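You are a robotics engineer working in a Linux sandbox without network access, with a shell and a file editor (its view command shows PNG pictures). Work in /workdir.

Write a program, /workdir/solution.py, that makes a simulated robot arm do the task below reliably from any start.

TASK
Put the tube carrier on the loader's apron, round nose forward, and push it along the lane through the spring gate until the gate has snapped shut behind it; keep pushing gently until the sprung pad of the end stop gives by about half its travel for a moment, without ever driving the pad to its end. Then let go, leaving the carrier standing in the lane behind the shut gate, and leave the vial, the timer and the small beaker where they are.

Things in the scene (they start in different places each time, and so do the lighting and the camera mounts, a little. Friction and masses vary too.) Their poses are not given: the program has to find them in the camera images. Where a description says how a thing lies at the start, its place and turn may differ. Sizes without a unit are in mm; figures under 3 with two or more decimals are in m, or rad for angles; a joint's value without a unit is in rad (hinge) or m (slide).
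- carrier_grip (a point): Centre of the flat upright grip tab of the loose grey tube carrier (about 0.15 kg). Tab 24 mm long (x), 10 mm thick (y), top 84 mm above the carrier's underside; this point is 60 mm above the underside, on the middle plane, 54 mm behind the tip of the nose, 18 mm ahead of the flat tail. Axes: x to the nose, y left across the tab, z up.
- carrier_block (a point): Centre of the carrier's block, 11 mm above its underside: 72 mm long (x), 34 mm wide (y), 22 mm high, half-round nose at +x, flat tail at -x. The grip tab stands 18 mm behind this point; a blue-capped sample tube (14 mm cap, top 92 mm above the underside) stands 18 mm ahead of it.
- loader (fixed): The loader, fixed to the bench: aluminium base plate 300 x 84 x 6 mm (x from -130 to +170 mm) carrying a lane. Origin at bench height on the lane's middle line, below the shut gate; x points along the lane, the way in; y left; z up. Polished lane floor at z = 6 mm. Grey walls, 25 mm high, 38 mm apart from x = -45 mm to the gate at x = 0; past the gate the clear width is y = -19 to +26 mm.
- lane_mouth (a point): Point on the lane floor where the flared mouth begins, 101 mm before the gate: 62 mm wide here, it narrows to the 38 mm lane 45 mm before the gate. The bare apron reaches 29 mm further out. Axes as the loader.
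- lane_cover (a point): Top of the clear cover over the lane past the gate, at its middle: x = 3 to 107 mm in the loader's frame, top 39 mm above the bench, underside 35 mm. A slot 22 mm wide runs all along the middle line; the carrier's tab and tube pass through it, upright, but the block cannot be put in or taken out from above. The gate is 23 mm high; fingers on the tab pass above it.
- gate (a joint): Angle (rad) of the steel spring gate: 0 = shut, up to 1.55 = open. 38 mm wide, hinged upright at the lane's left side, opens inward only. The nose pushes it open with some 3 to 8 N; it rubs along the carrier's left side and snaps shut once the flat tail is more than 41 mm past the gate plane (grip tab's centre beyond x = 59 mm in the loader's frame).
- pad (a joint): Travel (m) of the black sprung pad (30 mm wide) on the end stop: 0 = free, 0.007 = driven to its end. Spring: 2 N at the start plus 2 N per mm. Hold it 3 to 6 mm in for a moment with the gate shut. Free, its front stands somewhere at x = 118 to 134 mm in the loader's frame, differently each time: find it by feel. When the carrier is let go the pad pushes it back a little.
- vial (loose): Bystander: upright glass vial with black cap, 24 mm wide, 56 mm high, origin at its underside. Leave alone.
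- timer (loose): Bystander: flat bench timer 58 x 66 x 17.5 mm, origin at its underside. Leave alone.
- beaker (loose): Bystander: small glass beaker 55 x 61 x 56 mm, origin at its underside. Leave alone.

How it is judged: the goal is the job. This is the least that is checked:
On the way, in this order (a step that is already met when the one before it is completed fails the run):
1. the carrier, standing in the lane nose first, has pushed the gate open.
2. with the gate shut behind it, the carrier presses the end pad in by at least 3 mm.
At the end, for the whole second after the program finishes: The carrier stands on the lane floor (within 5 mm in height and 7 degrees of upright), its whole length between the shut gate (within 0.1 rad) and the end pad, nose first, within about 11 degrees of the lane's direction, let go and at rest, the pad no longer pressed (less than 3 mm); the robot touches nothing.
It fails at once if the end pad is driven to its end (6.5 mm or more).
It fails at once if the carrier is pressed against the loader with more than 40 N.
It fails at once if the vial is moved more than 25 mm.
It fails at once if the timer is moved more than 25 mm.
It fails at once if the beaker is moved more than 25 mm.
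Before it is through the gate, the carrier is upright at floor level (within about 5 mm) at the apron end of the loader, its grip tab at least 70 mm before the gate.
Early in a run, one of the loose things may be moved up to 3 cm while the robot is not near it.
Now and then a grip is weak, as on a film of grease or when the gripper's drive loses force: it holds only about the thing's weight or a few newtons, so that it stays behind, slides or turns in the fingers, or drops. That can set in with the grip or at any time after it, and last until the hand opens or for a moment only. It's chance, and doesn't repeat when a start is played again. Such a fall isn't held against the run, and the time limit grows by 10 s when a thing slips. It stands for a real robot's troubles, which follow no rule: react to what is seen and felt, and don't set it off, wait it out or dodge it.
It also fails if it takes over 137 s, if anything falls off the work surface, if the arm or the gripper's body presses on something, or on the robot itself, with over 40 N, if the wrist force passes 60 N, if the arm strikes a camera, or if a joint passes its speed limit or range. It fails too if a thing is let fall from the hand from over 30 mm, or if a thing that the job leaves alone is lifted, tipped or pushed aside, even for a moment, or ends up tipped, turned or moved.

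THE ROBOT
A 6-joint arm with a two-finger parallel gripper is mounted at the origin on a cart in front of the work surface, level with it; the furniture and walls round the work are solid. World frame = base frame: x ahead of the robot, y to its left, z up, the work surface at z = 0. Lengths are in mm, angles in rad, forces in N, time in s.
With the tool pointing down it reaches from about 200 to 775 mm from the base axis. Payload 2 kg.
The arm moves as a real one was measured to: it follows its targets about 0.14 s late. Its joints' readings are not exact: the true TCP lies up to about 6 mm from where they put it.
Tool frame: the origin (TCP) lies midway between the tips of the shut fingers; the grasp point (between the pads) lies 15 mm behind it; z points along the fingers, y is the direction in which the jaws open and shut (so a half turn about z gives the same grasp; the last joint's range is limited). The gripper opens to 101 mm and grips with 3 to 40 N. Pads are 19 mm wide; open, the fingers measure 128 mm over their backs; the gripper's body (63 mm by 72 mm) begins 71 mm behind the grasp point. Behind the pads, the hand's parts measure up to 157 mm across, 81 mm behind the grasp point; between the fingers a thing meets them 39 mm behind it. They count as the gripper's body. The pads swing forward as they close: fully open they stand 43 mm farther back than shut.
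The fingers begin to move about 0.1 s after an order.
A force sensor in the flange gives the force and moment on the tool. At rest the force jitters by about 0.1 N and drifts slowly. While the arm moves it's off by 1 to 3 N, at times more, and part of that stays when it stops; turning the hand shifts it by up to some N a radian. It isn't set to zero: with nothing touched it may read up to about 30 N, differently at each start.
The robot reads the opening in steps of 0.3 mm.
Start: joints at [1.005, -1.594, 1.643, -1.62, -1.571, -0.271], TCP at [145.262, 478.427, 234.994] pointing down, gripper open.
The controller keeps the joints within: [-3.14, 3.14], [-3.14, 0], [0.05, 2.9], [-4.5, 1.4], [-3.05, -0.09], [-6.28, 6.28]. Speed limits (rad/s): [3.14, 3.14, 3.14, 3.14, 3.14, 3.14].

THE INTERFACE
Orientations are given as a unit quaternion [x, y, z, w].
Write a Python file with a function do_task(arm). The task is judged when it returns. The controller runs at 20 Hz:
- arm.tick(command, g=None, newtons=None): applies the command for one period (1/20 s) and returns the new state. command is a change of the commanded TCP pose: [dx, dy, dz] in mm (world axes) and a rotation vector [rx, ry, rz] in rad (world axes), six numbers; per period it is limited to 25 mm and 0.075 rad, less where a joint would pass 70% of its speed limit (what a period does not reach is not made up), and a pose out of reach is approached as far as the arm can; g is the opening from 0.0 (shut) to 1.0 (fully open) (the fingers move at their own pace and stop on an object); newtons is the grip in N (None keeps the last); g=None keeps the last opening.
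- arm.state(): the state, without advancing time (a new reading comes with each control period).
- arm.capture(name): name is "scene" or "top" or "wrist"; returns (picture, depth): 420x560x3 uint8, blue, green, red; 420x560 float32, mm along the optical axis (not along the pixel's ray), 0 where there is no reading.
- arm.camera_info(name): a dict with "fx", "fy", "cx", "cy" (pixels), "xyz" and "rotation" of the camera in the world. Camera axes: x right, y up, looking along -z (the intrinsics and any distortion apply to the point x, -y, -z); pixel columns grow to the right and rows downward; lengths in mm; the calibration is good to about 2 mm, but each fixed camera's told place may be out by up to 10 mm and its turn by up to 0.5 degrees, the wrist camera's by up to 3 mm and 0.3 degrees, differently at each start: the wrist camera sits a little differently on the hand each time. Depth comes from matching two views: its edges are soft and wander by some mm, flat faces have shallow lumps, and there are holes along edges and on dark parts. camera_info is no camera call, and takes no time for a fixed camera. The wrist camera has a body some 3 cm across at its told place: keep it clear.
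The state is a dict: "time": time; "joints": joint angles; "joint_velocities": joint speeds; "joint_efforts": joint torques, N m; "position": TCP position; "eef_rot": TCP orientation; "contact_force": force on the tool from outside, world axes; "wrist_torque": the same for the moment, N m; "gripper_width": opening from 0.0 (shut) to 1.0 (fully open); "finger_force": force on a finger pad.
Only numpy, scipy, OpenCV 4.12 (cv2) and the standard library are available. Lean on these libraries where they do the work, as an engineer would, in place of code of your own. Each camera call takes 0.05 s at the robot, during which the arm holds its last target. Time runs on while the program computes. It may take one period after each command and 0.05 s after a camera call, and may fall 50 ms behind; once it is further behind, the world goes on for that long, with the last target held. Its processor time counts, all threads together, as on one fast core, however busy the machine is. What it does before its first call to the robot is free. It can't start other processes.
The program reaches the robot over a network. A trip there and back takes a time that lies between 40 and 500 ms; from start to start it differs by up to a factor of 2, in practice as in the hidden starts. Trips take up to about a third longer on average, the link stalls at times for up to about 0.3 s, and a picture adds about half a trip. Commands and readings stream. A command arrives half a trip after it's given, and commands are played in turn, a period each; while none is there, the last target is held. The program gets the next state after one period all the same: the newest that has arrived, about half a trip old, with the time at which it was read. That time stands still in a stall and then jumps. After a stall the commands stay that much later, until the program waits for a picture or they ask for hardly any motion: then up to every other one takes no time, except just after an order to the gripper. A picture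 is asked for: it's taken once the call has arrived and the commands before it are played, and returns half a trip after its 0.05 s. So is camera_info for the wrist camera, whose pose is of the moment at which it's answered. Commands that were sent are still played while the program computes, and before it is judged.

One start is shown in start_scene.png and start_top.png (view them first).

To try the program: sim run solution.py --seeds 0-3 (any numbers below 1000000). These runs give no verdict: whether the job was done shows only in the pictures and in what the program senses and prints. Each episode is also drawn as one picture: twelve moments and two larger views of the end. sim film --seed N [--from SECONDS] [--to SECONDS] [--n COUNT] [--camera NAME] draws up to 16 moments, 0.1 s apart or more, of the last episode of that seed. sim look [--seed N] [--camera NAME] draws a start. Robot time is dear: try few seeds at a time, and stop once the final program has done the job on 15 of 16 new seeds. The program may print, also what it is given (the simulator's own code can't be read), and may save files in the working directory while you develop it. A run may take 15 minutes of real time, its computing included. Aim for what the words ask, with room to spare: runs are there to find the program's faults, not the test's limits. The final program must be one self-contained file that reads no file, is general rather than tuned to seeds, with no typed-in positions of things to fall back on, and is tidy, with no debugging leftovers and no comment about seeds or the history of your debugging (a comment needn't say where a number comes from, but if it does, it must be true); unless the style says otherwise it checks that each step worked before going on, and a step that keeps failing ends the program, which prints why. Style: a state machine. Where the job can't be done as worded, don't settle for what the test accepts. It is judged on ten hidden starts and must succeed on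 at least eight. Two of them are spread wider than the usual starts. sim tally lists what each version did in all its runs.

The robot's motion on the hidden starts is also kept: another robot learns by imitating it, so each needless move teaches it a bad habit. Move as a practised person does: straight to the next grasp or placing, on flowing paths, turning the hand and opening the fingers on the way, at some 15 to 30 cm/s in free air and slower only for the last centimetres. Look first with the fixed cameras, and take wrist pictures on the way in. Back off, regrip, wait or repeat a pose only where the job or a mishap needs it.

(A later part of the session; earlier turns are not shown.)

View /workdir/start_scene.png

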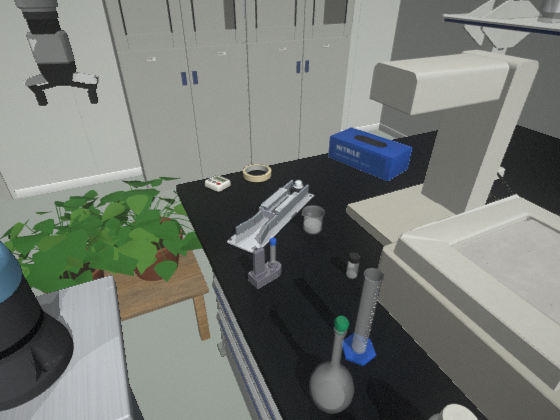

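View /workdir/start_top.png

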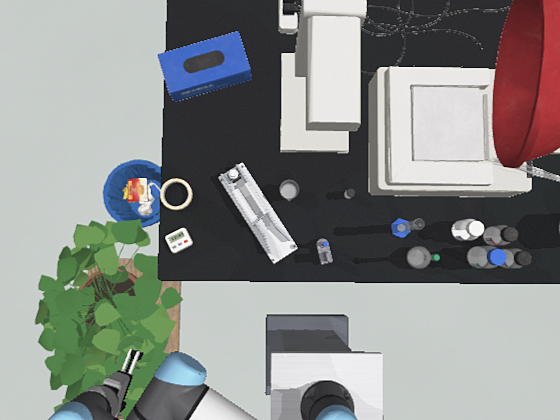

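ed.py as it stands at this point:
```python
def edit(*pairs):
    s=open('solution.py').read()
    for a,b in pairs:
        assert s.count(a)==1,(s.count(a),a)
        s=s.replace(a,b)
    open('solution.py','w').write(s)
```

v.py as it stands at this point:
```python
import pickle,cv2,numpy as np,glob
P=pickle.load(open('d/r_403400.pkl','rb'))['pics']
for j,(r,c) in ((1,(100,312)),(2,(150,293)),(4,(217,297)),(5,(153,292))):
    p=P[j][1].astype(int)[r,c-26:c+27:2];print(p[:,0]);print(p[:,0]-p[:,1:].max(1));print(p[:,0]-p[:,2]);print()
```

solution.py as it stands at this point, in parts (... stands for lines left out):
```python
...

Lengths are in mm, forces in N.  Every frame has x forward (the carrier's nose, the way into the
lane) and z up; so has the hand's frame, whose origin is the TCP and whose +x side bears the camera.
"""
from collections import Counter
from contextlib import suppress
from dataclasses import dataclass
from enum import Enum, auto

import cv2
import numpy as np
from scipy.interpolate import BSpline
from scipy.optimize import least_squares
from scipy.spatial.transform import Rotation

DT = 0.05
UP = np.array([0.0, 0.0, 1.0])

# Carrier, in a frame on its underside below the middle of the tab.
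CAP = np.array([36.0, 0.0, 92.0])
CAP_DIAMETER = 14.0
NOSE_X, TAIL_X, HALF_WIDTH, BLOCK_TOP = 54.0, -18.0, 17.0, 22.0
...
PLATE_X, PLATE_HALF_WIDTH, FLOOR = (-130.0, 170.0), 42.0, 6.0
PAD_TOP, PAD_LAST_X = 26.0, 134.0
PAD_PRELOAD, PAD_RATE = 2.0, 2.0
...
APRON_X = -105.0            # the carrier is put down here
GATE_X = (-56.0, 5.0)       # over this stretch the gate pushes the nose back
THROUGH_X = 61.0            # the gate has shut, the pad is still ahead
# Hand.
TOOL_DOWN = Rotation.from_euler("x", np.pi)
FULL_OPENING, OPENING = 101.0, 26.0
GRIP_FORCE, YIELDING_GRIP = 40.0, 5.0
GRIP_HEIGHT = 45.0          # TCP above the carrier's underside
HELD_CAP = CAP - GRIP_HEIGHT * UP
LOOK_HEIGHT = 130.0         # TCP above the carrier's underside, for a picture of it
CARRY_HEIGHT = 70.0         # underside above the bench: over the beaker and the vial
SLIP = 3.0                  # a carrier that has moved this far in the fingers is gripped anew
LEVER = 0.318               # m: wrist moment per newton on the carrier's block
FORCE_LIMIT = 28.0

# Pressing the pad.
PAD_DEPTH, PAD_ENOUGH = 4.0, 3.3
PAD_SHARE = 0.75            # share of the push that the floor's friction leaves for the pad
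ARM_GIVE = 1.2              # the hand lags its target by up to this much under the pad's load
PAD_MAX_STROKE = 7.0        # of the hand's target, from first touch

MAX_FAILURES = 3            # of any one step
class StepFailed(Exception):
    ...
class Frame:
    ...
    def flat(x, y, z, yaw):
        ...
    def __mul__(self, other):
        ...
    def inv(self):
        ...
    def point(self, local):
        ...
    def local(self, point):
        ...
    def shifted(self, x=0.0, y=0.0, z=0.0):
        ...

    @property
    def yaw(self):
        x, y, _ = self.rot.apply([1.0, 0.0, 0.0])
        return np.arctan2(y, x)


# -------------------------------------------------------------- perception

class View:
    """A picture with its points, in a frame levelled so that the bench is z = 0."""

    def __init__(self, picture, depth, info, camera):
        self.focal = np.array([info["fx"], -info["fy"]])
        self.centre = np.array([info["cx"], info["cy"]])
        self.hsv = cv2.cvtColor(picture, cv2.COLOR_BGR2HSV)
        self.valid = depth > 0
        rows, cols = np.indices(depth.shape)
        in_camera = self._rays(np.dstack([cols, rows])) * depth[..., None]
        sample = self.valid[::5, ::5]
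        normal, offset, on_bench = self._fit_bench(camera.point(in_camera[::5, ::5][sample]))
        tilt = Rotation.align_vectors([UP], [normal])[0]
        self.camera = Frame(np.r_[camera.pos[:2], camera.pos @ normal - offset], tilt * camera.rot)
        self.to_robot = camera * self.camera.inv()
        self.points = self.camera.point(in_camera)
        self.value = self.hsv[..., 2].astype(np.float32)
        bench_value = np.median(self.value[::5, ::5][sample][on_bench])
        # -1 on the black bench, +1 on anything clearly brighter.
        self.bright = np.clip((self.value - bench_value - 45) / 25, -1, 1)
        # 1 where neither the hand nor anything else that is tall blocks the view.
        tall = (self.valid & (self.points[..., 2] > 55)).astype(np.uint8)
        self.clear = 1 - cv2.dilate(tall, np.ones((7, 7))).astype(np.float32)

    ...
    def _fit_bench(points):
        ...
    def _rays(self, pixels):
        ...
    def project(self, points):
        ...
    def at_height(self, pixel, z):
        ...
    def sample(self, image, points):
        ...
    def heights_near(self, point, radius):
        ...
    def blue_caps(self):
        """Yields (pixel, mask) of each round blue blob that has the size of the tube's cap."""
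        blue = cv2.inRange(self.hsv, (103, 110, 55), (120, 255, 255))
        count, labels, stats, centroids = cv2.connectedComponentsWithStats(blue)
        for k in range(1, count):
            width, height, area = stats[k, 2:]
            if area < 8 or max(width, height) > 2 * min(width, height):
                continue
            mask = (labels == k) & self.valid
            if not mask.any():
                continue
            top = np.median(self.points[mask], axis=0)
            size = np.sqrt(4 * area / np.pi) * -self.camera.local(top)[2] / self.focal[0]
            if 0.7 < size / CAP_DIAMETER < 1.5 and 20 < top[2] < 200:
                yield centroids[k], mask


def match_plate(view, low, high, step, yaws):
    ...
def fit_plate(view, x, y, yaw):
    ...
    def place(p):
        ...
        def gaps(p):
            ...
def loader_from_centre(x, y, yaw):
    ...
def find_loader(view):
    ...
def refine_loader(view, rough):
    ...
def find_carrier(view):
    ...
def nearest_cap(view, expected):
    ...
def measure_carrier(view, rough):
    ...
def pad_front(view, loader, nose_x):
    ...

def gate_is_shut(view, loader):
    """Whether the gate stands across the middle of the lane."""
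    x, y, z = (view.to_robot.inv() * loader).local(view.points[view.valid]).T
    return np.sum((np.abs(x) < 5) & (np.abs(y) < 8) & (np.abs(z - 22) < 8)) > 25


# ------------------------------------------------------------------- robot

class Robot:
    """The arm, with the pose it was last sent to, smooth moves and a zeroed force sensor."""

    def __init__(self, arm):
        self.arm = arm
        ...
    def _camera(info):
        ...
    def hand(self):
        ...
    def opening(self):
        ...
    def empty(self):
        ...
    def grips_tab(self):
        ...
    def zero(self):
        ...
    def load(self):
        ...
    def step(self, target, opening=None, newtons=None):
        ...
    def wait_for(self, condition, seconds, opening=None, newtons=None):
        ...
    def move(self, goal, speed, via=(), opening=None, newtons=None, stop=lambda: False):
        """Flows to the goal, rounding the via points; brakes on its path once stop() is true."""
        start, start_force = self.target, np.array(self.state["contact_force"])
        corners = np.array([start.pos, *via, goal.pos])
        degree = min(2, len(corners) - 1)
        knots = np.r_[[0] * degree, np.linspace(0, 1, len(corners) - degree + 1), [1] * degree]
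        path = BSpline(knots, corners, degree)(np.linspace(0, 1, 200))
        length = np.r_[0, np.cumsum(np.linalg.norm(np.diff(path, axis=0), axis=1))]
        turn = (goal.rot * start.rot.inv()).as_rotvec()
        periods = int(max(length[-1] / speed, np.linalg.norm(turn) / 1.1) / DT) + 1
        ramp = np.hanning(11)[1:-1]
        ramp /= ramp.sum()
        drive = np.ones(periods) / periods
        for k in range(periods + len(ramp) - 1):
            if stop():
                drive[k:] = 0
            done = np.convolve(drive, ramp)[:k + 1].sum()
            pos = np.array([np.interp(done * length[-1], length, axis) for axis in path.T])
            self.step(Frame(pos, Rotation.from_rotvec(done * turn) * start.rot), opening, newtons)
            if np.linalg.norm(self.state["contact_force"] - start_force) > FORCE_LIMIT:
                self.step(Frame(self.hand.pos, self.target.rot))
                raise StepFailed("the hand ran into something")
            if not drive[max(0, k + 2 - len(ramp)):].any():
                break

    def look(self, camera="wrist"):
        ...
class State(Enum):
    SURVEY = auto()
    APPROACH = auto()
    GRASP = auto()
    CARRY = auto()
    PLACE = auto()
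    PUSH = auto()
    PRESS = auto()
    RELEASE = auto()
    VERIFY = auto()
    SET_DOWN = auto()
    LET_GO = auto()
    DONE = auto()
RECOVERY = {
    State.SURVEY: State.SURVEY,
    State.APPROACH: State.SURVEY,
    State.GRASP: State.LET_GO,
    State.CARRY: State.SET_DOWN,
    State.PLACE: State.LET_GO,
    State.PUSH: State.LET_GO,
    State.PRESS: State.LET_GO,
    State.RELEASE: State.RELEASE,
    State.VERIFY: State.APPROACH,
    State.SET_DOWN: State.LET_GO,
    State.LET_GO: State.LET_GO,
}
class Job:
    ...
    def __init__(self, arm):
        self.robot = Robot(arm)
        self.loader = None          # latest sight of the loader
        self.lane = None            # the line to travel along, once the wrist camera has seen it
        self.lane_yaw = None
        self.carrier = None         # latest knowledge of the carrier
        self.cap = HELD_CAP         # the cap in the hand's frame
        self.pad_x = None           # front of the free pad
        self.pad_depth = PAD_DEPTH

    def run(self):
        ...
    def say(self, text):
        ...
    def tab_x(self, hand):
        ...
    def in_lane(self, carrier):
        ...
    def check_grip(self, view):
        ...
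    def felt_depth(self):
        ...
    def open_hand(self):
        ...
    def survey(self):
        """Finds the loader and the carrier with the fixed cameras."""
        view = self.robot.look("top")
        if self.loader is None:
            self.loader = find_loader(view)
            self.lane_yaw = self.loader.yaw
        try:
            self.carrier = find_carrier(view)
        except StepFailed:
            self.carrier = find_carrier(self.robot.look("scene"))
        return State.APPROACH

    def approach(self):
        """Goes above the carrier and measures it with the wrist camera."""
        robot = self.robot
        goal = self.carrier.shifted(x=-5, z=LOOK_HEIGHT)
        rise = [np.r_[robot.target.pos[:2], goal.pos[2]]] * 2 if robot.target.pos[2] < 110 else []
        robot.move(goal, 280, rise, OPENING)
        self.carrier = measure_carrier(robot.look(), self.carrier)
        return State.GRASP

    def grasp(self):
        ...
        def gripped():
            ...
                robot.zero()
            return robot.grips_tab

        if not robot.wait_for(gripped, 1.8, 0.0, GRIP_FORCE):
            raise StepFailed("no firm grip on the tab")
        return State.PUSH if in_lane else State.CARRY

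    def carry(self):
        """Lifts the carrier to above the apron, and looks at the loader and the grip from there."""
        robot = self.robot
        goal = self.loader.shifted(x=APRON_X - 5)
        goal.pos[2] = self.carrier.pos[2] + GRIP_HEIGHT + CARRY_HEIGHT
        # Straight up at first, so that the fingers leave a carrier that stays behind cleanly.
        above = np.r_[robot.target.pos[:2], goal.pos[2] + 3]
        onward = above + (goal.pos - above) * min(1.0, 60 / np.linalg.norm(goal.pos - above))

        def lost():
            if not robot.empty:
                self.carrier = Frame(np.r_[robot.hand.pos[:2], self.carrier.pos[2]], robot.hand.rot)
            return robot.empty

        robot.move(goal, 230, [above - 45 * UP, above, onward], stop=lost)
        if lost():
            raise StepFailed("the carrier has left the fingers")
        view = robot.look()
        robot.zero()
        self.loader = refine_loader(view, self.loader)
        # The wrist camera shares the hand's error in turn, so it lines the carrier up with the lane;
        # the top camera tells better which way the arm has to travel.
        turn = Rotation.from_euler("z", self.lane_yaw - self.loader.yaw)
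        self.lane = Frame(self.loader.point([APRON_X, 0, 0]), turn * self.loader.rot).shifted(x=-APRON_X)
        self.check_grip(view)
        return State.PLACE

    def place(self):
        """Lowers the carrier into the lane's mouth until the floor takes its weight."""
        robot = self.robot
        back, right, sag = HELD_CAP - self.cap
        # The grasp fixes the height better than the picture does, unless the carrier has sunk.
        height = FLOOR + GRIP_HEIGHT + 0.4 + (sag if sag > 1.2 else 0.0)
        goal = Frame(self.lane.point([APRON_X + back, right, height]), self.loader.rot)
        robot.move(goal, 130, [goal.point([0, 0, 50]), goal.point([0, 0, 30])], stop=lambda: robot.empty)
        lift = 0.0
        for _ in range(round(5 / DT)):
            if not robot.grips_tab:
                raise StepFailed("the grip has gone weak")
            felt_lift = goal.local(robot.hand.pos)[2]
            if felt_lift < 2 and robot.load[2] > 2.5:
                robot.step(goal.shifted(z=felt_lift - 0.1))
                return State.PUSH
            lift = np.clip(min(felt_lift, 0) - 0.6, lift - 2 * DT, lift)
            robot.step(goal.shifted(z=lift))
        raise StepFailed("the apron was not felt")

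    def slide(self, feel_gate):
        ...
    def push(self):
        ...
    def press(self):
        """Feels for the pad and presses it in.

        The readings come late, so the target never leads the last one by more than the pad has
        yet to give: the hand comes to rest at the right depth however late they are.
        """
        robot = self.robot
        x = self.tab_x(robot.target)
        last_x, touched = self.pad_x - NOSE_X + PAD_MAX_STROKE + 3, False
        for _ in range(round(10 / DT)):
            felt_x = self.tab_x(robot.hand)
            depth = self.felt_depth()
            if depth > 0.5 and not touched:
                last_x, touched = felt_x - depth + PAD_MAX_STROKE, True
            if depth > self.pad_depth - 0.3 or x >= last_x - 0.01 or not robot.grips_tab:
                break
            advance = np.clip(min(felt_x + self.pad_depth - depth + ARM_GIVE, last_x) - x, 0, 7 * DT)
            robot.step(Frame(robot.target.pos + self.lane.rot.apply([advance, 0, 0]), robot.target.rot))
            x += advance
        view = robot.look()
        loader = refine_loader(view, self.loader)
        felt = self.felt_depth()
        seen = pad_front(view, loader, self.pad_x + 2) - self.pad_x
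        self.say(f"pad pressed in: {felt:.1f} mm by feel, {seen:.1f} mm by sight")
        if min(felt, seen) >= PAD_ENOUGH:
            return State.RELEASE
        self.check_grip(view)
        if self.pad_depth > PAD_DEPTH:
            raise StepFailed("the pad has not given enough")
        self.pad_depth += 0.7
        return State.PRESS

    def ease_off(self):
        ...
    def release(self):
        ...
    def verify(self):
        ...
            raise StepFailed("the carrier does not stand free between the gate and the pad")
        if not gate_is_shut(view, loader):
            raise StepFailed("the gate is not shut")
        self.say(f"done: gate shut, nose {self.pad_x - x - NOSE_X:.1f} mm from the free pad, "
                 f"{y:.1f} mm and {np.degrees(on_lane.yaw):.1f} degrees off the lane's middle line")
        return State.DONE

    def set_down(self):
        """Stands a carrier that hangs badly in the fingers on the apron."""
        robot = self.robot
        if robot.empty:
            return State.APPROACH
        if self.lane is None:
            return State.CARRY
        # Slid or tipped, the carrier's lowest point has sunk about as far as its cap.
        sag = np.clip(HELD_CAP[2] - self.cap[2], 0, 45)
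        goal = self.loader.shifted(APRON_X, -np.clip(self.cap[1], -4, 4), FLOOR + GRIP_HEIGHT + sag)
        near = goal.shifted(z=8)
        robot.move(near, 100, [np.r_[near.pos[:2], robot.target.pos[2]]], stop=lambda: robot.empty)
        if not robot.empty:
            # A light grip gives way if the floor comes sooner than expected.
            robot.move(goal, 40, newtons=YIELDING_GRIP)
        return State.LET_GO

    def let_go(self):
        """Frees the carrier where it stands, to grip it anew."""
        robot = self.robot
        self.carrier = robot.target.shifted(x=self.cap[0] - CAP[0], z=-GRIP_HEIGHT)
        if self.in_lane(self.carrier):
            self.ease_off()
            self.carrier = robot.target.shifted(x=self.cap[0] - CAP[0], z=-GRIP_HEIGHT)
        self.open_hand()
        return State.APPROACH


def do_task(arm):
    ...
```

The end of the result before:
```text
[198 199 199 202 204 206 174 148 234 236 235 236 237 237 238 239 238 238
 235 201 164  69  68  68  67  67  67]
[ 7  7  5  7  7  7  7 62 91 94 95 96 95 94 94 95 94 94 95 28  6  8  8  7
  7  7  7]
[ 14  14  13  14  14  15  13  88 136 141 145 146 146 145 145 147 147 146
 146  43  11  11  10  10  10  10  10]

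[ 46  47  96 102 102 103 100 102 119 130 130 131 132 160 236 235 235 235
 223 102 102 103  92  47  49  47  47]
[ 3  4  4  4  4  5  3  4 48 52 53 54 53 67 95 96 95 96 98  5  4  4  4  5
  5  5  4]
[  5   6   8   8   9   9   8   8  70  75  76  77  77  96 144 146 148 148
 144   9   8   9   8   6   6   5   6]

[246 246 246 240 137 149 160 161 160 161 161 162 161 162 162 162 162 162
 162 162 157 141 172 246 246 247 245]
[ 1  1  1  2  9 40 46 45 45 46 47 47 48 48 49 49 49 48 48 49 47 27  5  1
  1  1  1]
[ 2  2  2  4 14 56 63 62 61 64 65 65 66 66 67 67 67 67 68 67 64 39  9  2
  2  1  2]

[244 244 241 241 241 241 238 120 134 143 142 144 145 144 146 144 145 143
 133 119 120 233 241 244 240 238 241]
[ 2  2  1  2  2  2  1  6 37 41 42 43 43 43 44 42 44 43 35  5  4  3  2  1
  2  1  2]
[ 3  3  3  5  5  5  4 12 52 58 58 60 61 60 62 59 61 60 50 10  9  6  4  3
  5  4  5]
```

```bash
cd /workdir; cp solution.py v1.py; python3 - <<'E'
from ed import edit
s=open('solution.py').read()
def between(a,b): i=s.index(a); return s[i:s.index(b,i)]
edit(("        self.hsv = cv2.cvtColor(picture, cv2.COLOR_BGR2HSV)\n","        self.picture = picture\n"),
("self.hsv[..., 2].astype","picture.max(axis=2).astype"),
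('''        blue = cv2.inRange(self.hsv, (103, 110, 55), (120, 255, 255))
''','''        # A difference of channels outlasts shadow and glare better than saturation does.
        blue = (self.picture[..., 0].astype(int) - self.picture[..., 1:].max(axis=2) > 24).astype(np.uint8)
'''),
("import Rotation\n","import Rotation\n"),
("from scipy.spatial.transform","from scipy.spatial import KDTree\nfrom scipy.spatial.transform"),
("from enum import Enum, auto\n","from enum import Enum, auto\nfrom itertools import product\n"),
("CARRY_HEIGHT = 70.0         # underside above the bench: over the beaker and the vial\n",""),
("# Pressing the pad.",'''# Heights of the carried carrier's underside above the bench.
LOW = 12.0                  # one that slips lands upright, its tab still between the fingers
OVER_WALLS = 41.0
HIGH = 70.0                 # over the beaker and the vial
CLEARANCE = 14.0            # kept to all sides when carried low

# Pressing the pad.'''),
("# -------------------------------------------------------------- perception",'''def curve(corners, count):
    """Points along a smooth path that rounds the corners, and the length up to each."""
    degree = min(2, len(corners) - 1)
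    knots = np.r_[[0] * degree, np.linspace(0, 1, len(corners) - degree + 1), [1] * degree]
    path = BSpline(knots, np.array(corners), degree)(np.linspace(0, 1, count))
    return path, np.r_[0, np.cumsum(np.linalg.norm(np.diff(path, axis=0), axis=1))]


# -------------------------------------------------------------- perception'''),
(between("        corners = np.array([start.pos","        turn = (goal.rot"),"        path, length = curve([start.pos, *via, goal.pos], 200)\n"),
("# ------------------------------------------------------------------- robot",'''def obstacles_afar(view, carrier):
    """(x, y) of what stands on the bench away from the carrier, seen by a fixed camera."""
    z = view.points[..., 2]
    points = view.points[view.valid & (z < 120) & ((z > 28) | ((z > 8) & (view.bright > 0))), :2]
    distance = np.linalg.norm(points - carrier.pos[:2], axis=1)
    return points[(distance > 130) & (distance < 600)]


def obstacles_near(view, carrier):
    """(x, y) of what stands on the bench in a wrist picture, but for the carrier and the hand."""
    box = list(product((TAIL_X, NOSE_X), (-HALF_WIDTH, HALF_WIDTH), (0, BLOCK_TOP)))
    box += product((TAIL_X, NOSE_X - 8), (-8, 8), [CAP[2]])
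    outline = view.project((view.to_robot.inv() * carrier).point(box))
    z = view.points[..., 2]
    own = (view.valid & (z > 115)).astype(np.uint8)
    cv2.fillConvexPoly(own, cv2.convexHull(outline.astype(np.int32)), 1)
    standing = view.valid & (z > 5) & (cv2.dilate(own, np.ones((15, 15))) == 0)
    standing = cv2.erode(standing.astype(np.uint8), np.ones((3, 3))) > 0
    return view.to_robot.point(view.points[::2, ::2][standing[::2, ::2]])[:, :2]


# ---------------------------------------------------------------- planning

def plan_low_carry(carrier, loader, obstacles):
    """Shortest free way along the bench to a spot beside the apron, as (via point, spot), or None."""
    tree = KDTree(obstacles, balanced_tree=False)
    spine = np.linspace(TAIL_X + 8, NOSE_X - HALF_WIDTH, 4)

    def room(path, yaws):
        along = np.c_[np.cos(yaws), np.sin(yaws)]
        probes = path[:, None, :2] + spine[:, None] * along[:, None]
        return tree.query(probes, distance_upper_bound=HALF_WIDTH + CLEARANCE + 1)[0].min() - HALF_WIDTH

    needed = min(CLEARANCE, room(carrier.pos[None], [carrier.yaw]) - 1)
    if needed < 4:
        return None
    turn = (carrier.inv() * loader).yaw
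    side = np.sign(loader.local(carrier.pos)[1])
    plans = []
    for back, out in product((0, 20), (85, 105)):
        spot = Frame(loader.point([APRON_X - back, side * out, 0]), loader.rot)
        spot.pos[2] -= carrier.local(spot.pos)[2]
        # From the spot on, the carrier clears the loader's wall but not the beaker or the vial.
        x, y, _ = loader.local(np.c_[obstacles, np.zeros(len(obstacles))]).T
        if np.any((np.abs(x - APRON_X - 18) < 50) & (side * y > PLATE_HALF_WIDTH + 22) & (side * y < out)):
            continue
        middle = (carrier.pos + spot.pos) / 2
        # Detours keep over the bench, whose edge lies towards the robot.
        nearest_x = min(carrier.pos[0], spot.pos[0]) - 25
        for dx, dy in product((0, -25, -50, -75, 25), (0, -0.25, -0.5, 0.25)):
            via = middle + [max(dx, nearest_x - middle[0]), dy * (spot.pos[1] - carrier.pos[1]), 0]
            path, length = curve([carrier.pos, via, spot.pos], 40)
            plans.append((length[-1] + 2 * (back + out), via, spot, path, length / max(length[-1], 1.0)))
    for _, via, spot, path, progress in sorted(plans, key=lambda plan: plan[0]):
        if room(path, carrier.yaw + turn * progress) >= needed:
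            return via, spot
    return None


# ------------------------------------------------------------------- robot'''),
('''        self.cap = HELD_CAP         #''','''        self.afar = self.near = None        # obstacles, from the fixed and the wrist camera
        self.landing = None         # where to stand a carrier that has slipped on the way
        self.cap = HELD_CAP         #'''),
('''            self.carrier = find_carrier(self.robot.look("scene"))
''','''            self.carrier = find_carrier(self.robot.look("scene"))
        if self.afar is None:
            self.afar = obstacles_afar(view, self.carrier)
'''),
('''        self.carrier = measure_carrier(robot.look(), self.carrier)
        return State.GRASP''','''        view = robot.look()
        self.carrier = measure_carrier(view, self.carrier)
        self.near = obstacles_near(view, self.carrier)
        return State.GRASP'''),
(between("    def carry(self):","        # The wrist camera shares"),'''    def carry(self):
        """Takes the carrier to the apron, and looks at the loader and the grip from there."""
        robot = self.robot
        start = robot.target.pos
        plan = plan_low_carry(self.carrier, self.loader, np.vstack([self.afar, self.near]))
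        if plan:
            bend, spot = plan
            goal = spot.shifted(z=GRIP_HEIGHT + LOW)
            way, _ = curve([start + LOW * UP, bend + (GRIP_HEIGHT + LOW) * UP, goal.pos], 6)
            via = way[:-1]
        else:
            goal = self.loader.shifted(x=APRON_X - 5)
            goal.pos[2] = start[2] + HIGH
            # Straight up at first, so that the fingers leave a carrier that stays behind cleanly.
            above = start + (HIGH + 3) * UP
            onward = above + (goal.pos - above) * min(1.0, 60 / np.linalg.norm(goal.pos - above))
            via = [above - 45 * UP, above, onward]

        def must_stop():
            if not robot.empty:
                self.carrier = Frame(np.r_[robot.hand.pos[:2], self.carrier.pos[2]], robot.hand.rot)
            return not robot.grips_tab if plan else robot.empty

        self.landing = None
        robot.move(goal, 220, via, stop=must_stop)
        if plan:
            self.landing = robot.target.shifted(z=min(0.0, max(-LOW, start[2] - robot.target.pos[2])) - GRIP_HEIGHT)
        if robot.empty:
            raise StepFailed("the carrier has left the fingers")
        view = robot.look()
        if np.linalg.norm(robot.target.pos - goal.pos) > 1:
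            self.check_grip(view)
            raise StepFailed("the grip was weak for a moment")
        robot.zero()
        self.loader = refine_loader(view, self.loader)
        if not plan:
            self.landing = self.loader.shifted(x=APRON_X, z=FLOOR)
'''),
('''        robot.move(goal, 130, [goal.point([0, 0, 50]), goal.point([0, 0, 30])], stop=lambda: robot.empty)
''','''        x, y, z = goal.local(robot.target.pos)
        over = OVER_WALLS - FLOOR
        via = [[0, 0, over], [0, 0, 15]]
        if z < over:
            via = [[x, y - 12 * np.sign(y), over], [x / 3, 35 * np.sign(y), over], *via]
        robot.move(goal, 150, goal.point(via), stop=lambda: robot.empty)
'''),
(between("    def set_down(self):","    def let_go"),'''    def set_down(self):
        """Stands down a carrier that hangs badly in the fingers."""
        robot = self.robot
        if robot.empty:
            return State.APPROACH
        if self.landing is None:
            raise StepFailed("there is no known place to stand the carrier")
        # Slid or tipped, the carrier's lowest point has sunk about as far as its cap.
        sag = np.clip(HELD_CAP[2] - self.cap[2], 0, 45)
        goal = self.landing.shifted(z=GRIP_HEIGHT + sag)
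        if goal.local(robot.target.pos)[2] > LOW + 5:
            near = goal.shifted(z=8)
            robot.move(near, 100, [np.r_[near.pos[:2], robot.target.pos[2]]], stop=lambda: robot.empty)
        if not robot.empty:
            # A light grip gives way if the floor comes sooner than expected.
            robot.move(goal, 40, newtons=YIELDING_GRIP)
        return State.LET_GO

'''),
)
E
cat > v.py <<'E'
from solution import *
import pickle,sys,glob,time
def tcp(s): return Frame(np.array(s['position']),Rotation.from_quat(s['eef_rot'])*TOOL_DOWN)
ims=[]
for fn in sorted(glob.glob('d/r_*.pkl')):
    D=pickle.load(open(fn,'rb'));i=D['info']['wrist'];mount=tcp(D['s0']).inv()*Robot._camera(i)
    it=D['info']['top'];vt=View(*D['pics'][0][1:3],it,Robot._camera(it));L=find_loader(vt);C=find_carrier(vt);A=obstacles_afar(vt,C)
    p=D['pics'][1];v=View(*p[1:3],i,tcp(p[3])*mount);C=measure_carrier(v,C);t=time.process_time();N=obstacles_near(v,C);t1=time.process_time()
    pl=plan_low_carry(C,L,np.vstack([A,N]));t2=time.process_time()
    caps=[]
    for p in D['pics'][2:]:
        if p[0]=='wrist' and .07<p[3]['gripper_width']<.13:
            v=View(*p[1:3],i,tcp(p[3])*mount);h=v.to_robot.inv()*tcp(p[3])
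            try: caps.append(h.local(nearest_cap(v,h.point([36,0,47]))).round(1).tolist())
            except StepFailed: caps.append(None)
    print(fn,bool(pl),round(t1-t,3),round(t2-t1,3),caps[:3])
    im=np.full((330,380,3),255,np.uint8);px=lambda P:np.c_[(380-P[:,1])/1.6,(740-P[:,0])/1.3].astype(np.int32)
    for P,c in((A,(200,160,100)),(N,(0,0,0))):
        for q in px(P): cv2.circle(im,tuple(map(int,q)),0,c)
    box=[[-18,17,0],[45,17,0],[54,0,0],[45,-17,0],[-18,-17,0]]
    cv2.polylines(im,[px(C.point(box)),px(L.point([[-130,42,0],[170,42,0],[170,-42,0],[-130,-42,0]]))],True,(0,0,255))
    if pl: cv2.polylines(im,[px(pl[1].point(box))],True,(0,160,0));cv2.polylines(im,[px(curve([C.pos,pl[0],pl[1].pos],30)[0])],False,(0,160,0))
    cv2.putText(im,fn[4:10],(2,12),0,.45,(0,0,0));im[-1]=0;im[:,-1]=0;ims.append(im)
while len(ims)%5: ims.append(ims[0]*0)
cv2.imwrite('d/o.png',np.vstack([np.hstack(ims[k:k+5]) for k in range(0,len(ims),5)]))
E
python3 v.py
```

View /workdir/d/o.png

```text
d/r_398761.pkl True 0.001 0.009 []
d/r_399859.pkl True 0.001 0.009 []
d/r_402977.pkl True 0.001 0.008 [[36.7, 0.5, 46.8], [36.7, 0.5, 46.7], [36.8, 0.5, 46.7]]
d/r_403024.pkl True 0.001 0.008 [[36.6, 2.0, 46.8], [36.6, 2.0, 46.7], [36.7, 2.0, 46.5]]
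d/r_403400.pkl True 0.001 0.013 [[35.7, 0.5, 46.1], [35.7, 0.4, 46.1]]
d/r_404241.pkl True 0.001 0.009 [[36.2, 0.4, 46.6], [36.1, 0.4, 46.6], [36.2, 0.4, 46.3]]
d/r_404374.pkl True 0.001 0.007 [[36.3, 0.1, 46.0], [36.3, 0.1, 46.0], [36.4, 0.1, 45.7]]
Traceback (most recent call last):
  File "/workdir/v.py", line 8, in <module>
    p=D['pics'][1];v=View(*p[1:3],i,tcp(p[3])*mount);C=measure_carrier(v,C);t=time.process_time();N=obstacles_near(v,C);t1=time.process_time()
                                                       ~~~~~~~~~~~~~~~^^^^^
  File "/workdir/solution.py", line 295, in measure_carrier
    cap = nearest_cap(view, view.to_robot.local(rough.point(CAP)))
  File "/workdir/solution.py", line 289, in nearest_cap
    raise StepFailed("the tube's cap is not in view")
solution.StepFailed: the tube's cap is not in view
```

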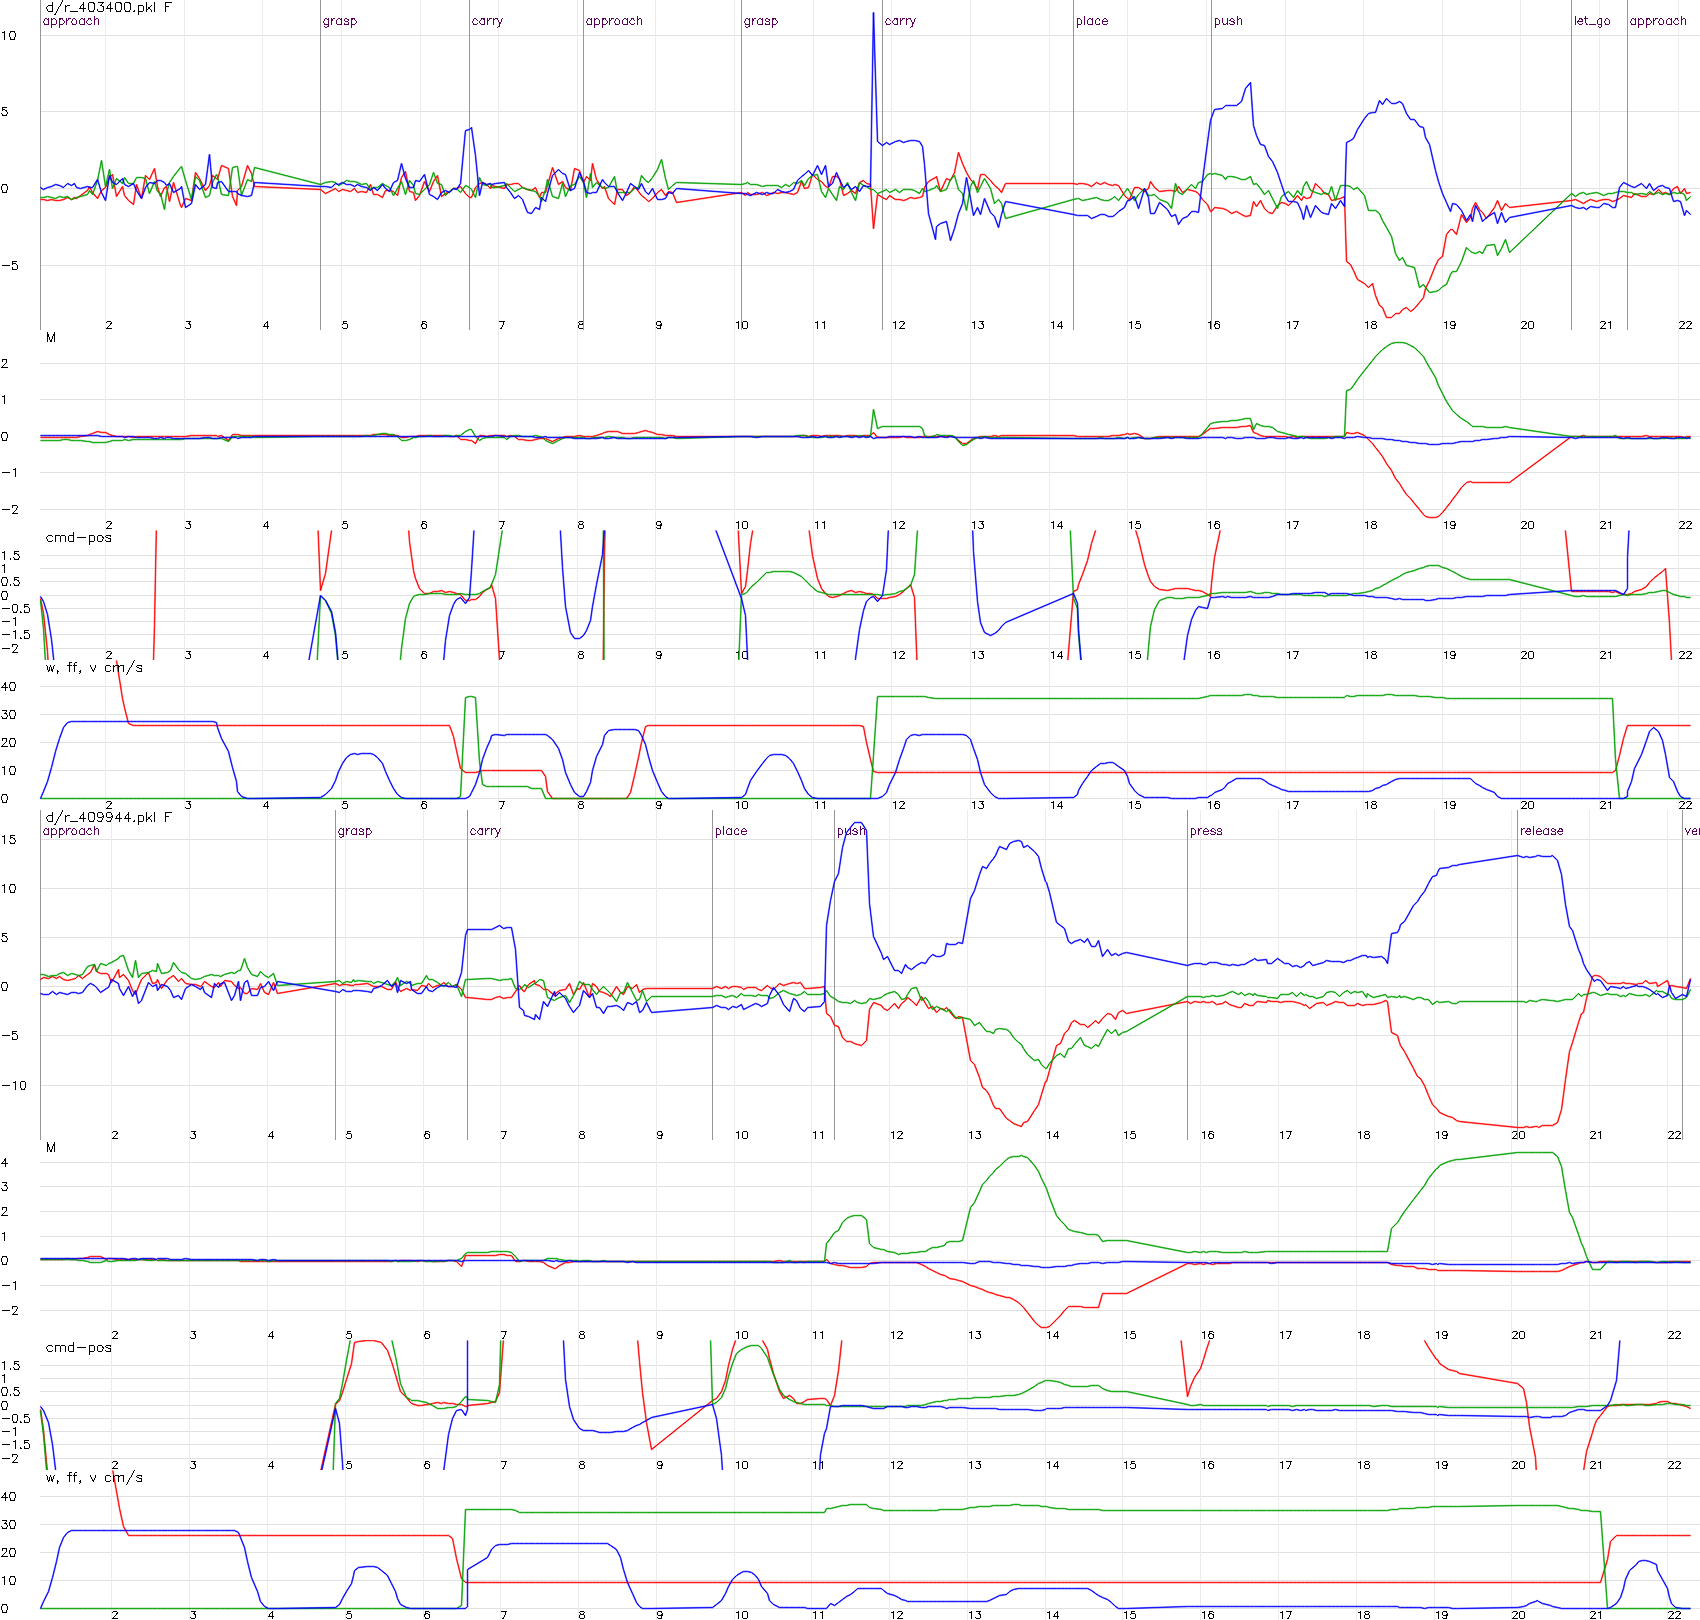

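```bash
cd /workdir; cat > v2.py <<'E'
import pickle,cv2,numpy as np,glob
ims=[]
for fn in sorted(glob.glob('d/r_*.pkl')):
    p=pickle.load(open(fn,'rb'))['pics'][1][1];b=p[...,0].astype(int)-p[...,1:].max(2)
    r,c=np.unravel_index(cv2.blur(b[:230,180:400].astype(np.float32),(15,15)).argmax(),(230,220));c+=180
    q=p[r-30:r+30,c-30:c+30];bb=b[r-30:r+30,c-30:c+30]
    print(fn,np.percentile(b,[50,90]),bb[30,10:50:2])
    ims.append(np.vstack([q,cv2.applyColorMap(np.clip(bb*4,0,255).astype(np.uint8),cv2.COLORMAP_TURBO)]))
cv2.imwrite('d/o0.png',cv2.resize(np.vstack([np.hstack(ims[:10]),np.hstack(ims[10:20])]),None,fx=3,fy=3))
E
python3 v2.py
```

View /workdir/d/o0.png

```text
d/r_398761.pkl [3. 5.] [ 1  2  2  2  7 82 95 95 96 96 96 97 97 97 95 94  6  7  7  7]
d/r_399859.pkl [0. 3.] [ 0  0  3  5 87 83 85 87 85 85 86 84 86 85 86 59  5  5  6  5]
d/r_402977.pkl [1. 3.] [ 94 102 100 100  96  94  99  98  97  97  99 100  99  99 100 101  95  96
  99  97]
d/r_403024.pkl [1. 3.] [ 1  1  0  0  3 91 66 69 74 71 68 68 69 69 70 97  1  1  1  1]
d/r_403400.pkl [2. 4.] [ 7  7  6  7 62 91 95 96 95 96 95 95 95 95 94 95 16  6  8  8]
d/r_404241.pkl [2. 4.] [ 2  3  2  2  6 45 93 93 92 92 91 92 92 91 91 92 84 86 88 87]
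d/r_404374.pkl [2. 5.] [ 4  4  4  3 43 85 87 89 89 89 88 87 88 87 87 93  4  4  4  3]
d/r_406723.pkl [-1.  4.] [ 0 46 55 82 87 89 88 87 89 88 85 88 87 21 -2 -1  2 -1  2 60]
d/r_409944.pkl [2. 4.] [80 72 83 99 97 98 98 98 96 99 96 96 93 90  8  9  8  7  8  7]
d/r_410252.pkl [2. 4.] [ 7  7  8  8 53 96 84 89 92 89 88 88 88 89 91 65  7  6 10  3]
d/r_411255.pkl [1. 3.] [ 3  3  4 11 46 51 50 50 51 50 52 52 51 98 85  4  4  0  1  0]
d/r_415333.pkl [2. 3.] [ 2  2  4  3 14 95 92 94 95 95 94 93 92 92 93 97  7  3  3  3]
d/r_417156.pkl [1. 3.] [ 2  2  1  2 68 89 87 90 89 88 88 87 87 88 93 20  1  1  1  1]
d/r_422608.pkl [0. 1.] [-3 -4 -2 -2 26 90 93 93 93 94 93 94 95 94 93 92 -1 -2  1  1]
d/r_425554.pkl [1. 4.] [ 4  5  6 10 61 90 92 94 93 92 93 93 94 93 93 92  7  7  7  7]
d/r_425869.pkl [2. 4.] [ 4  4  2  1 24 91 85 85 84 83 82 83 83 83 87 84  3  4  3  3]
d/r_427941.pkl [2. 4.] [ 5  4  5  5 38 50 52 52 53 53 53 54 53 54 54 42  0  0  0  1]
d/r_428565.pkl [3. 5.] [11 12 12 14 36 97 90 94 93 93 92 90 92 91 90 96 18  7  7  7]
d/r_430118.pkl [1. 2.] [ 3  4  3  8 43 45 43 44 45 45 46 47 47 47 46 24  3  0  0 -1]
d/r_430725.pkl [3. 4.] [  4   8   5   4   7 100  92  95  95  95  94  95  94  94  94  97  12   4
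   5   2]
```

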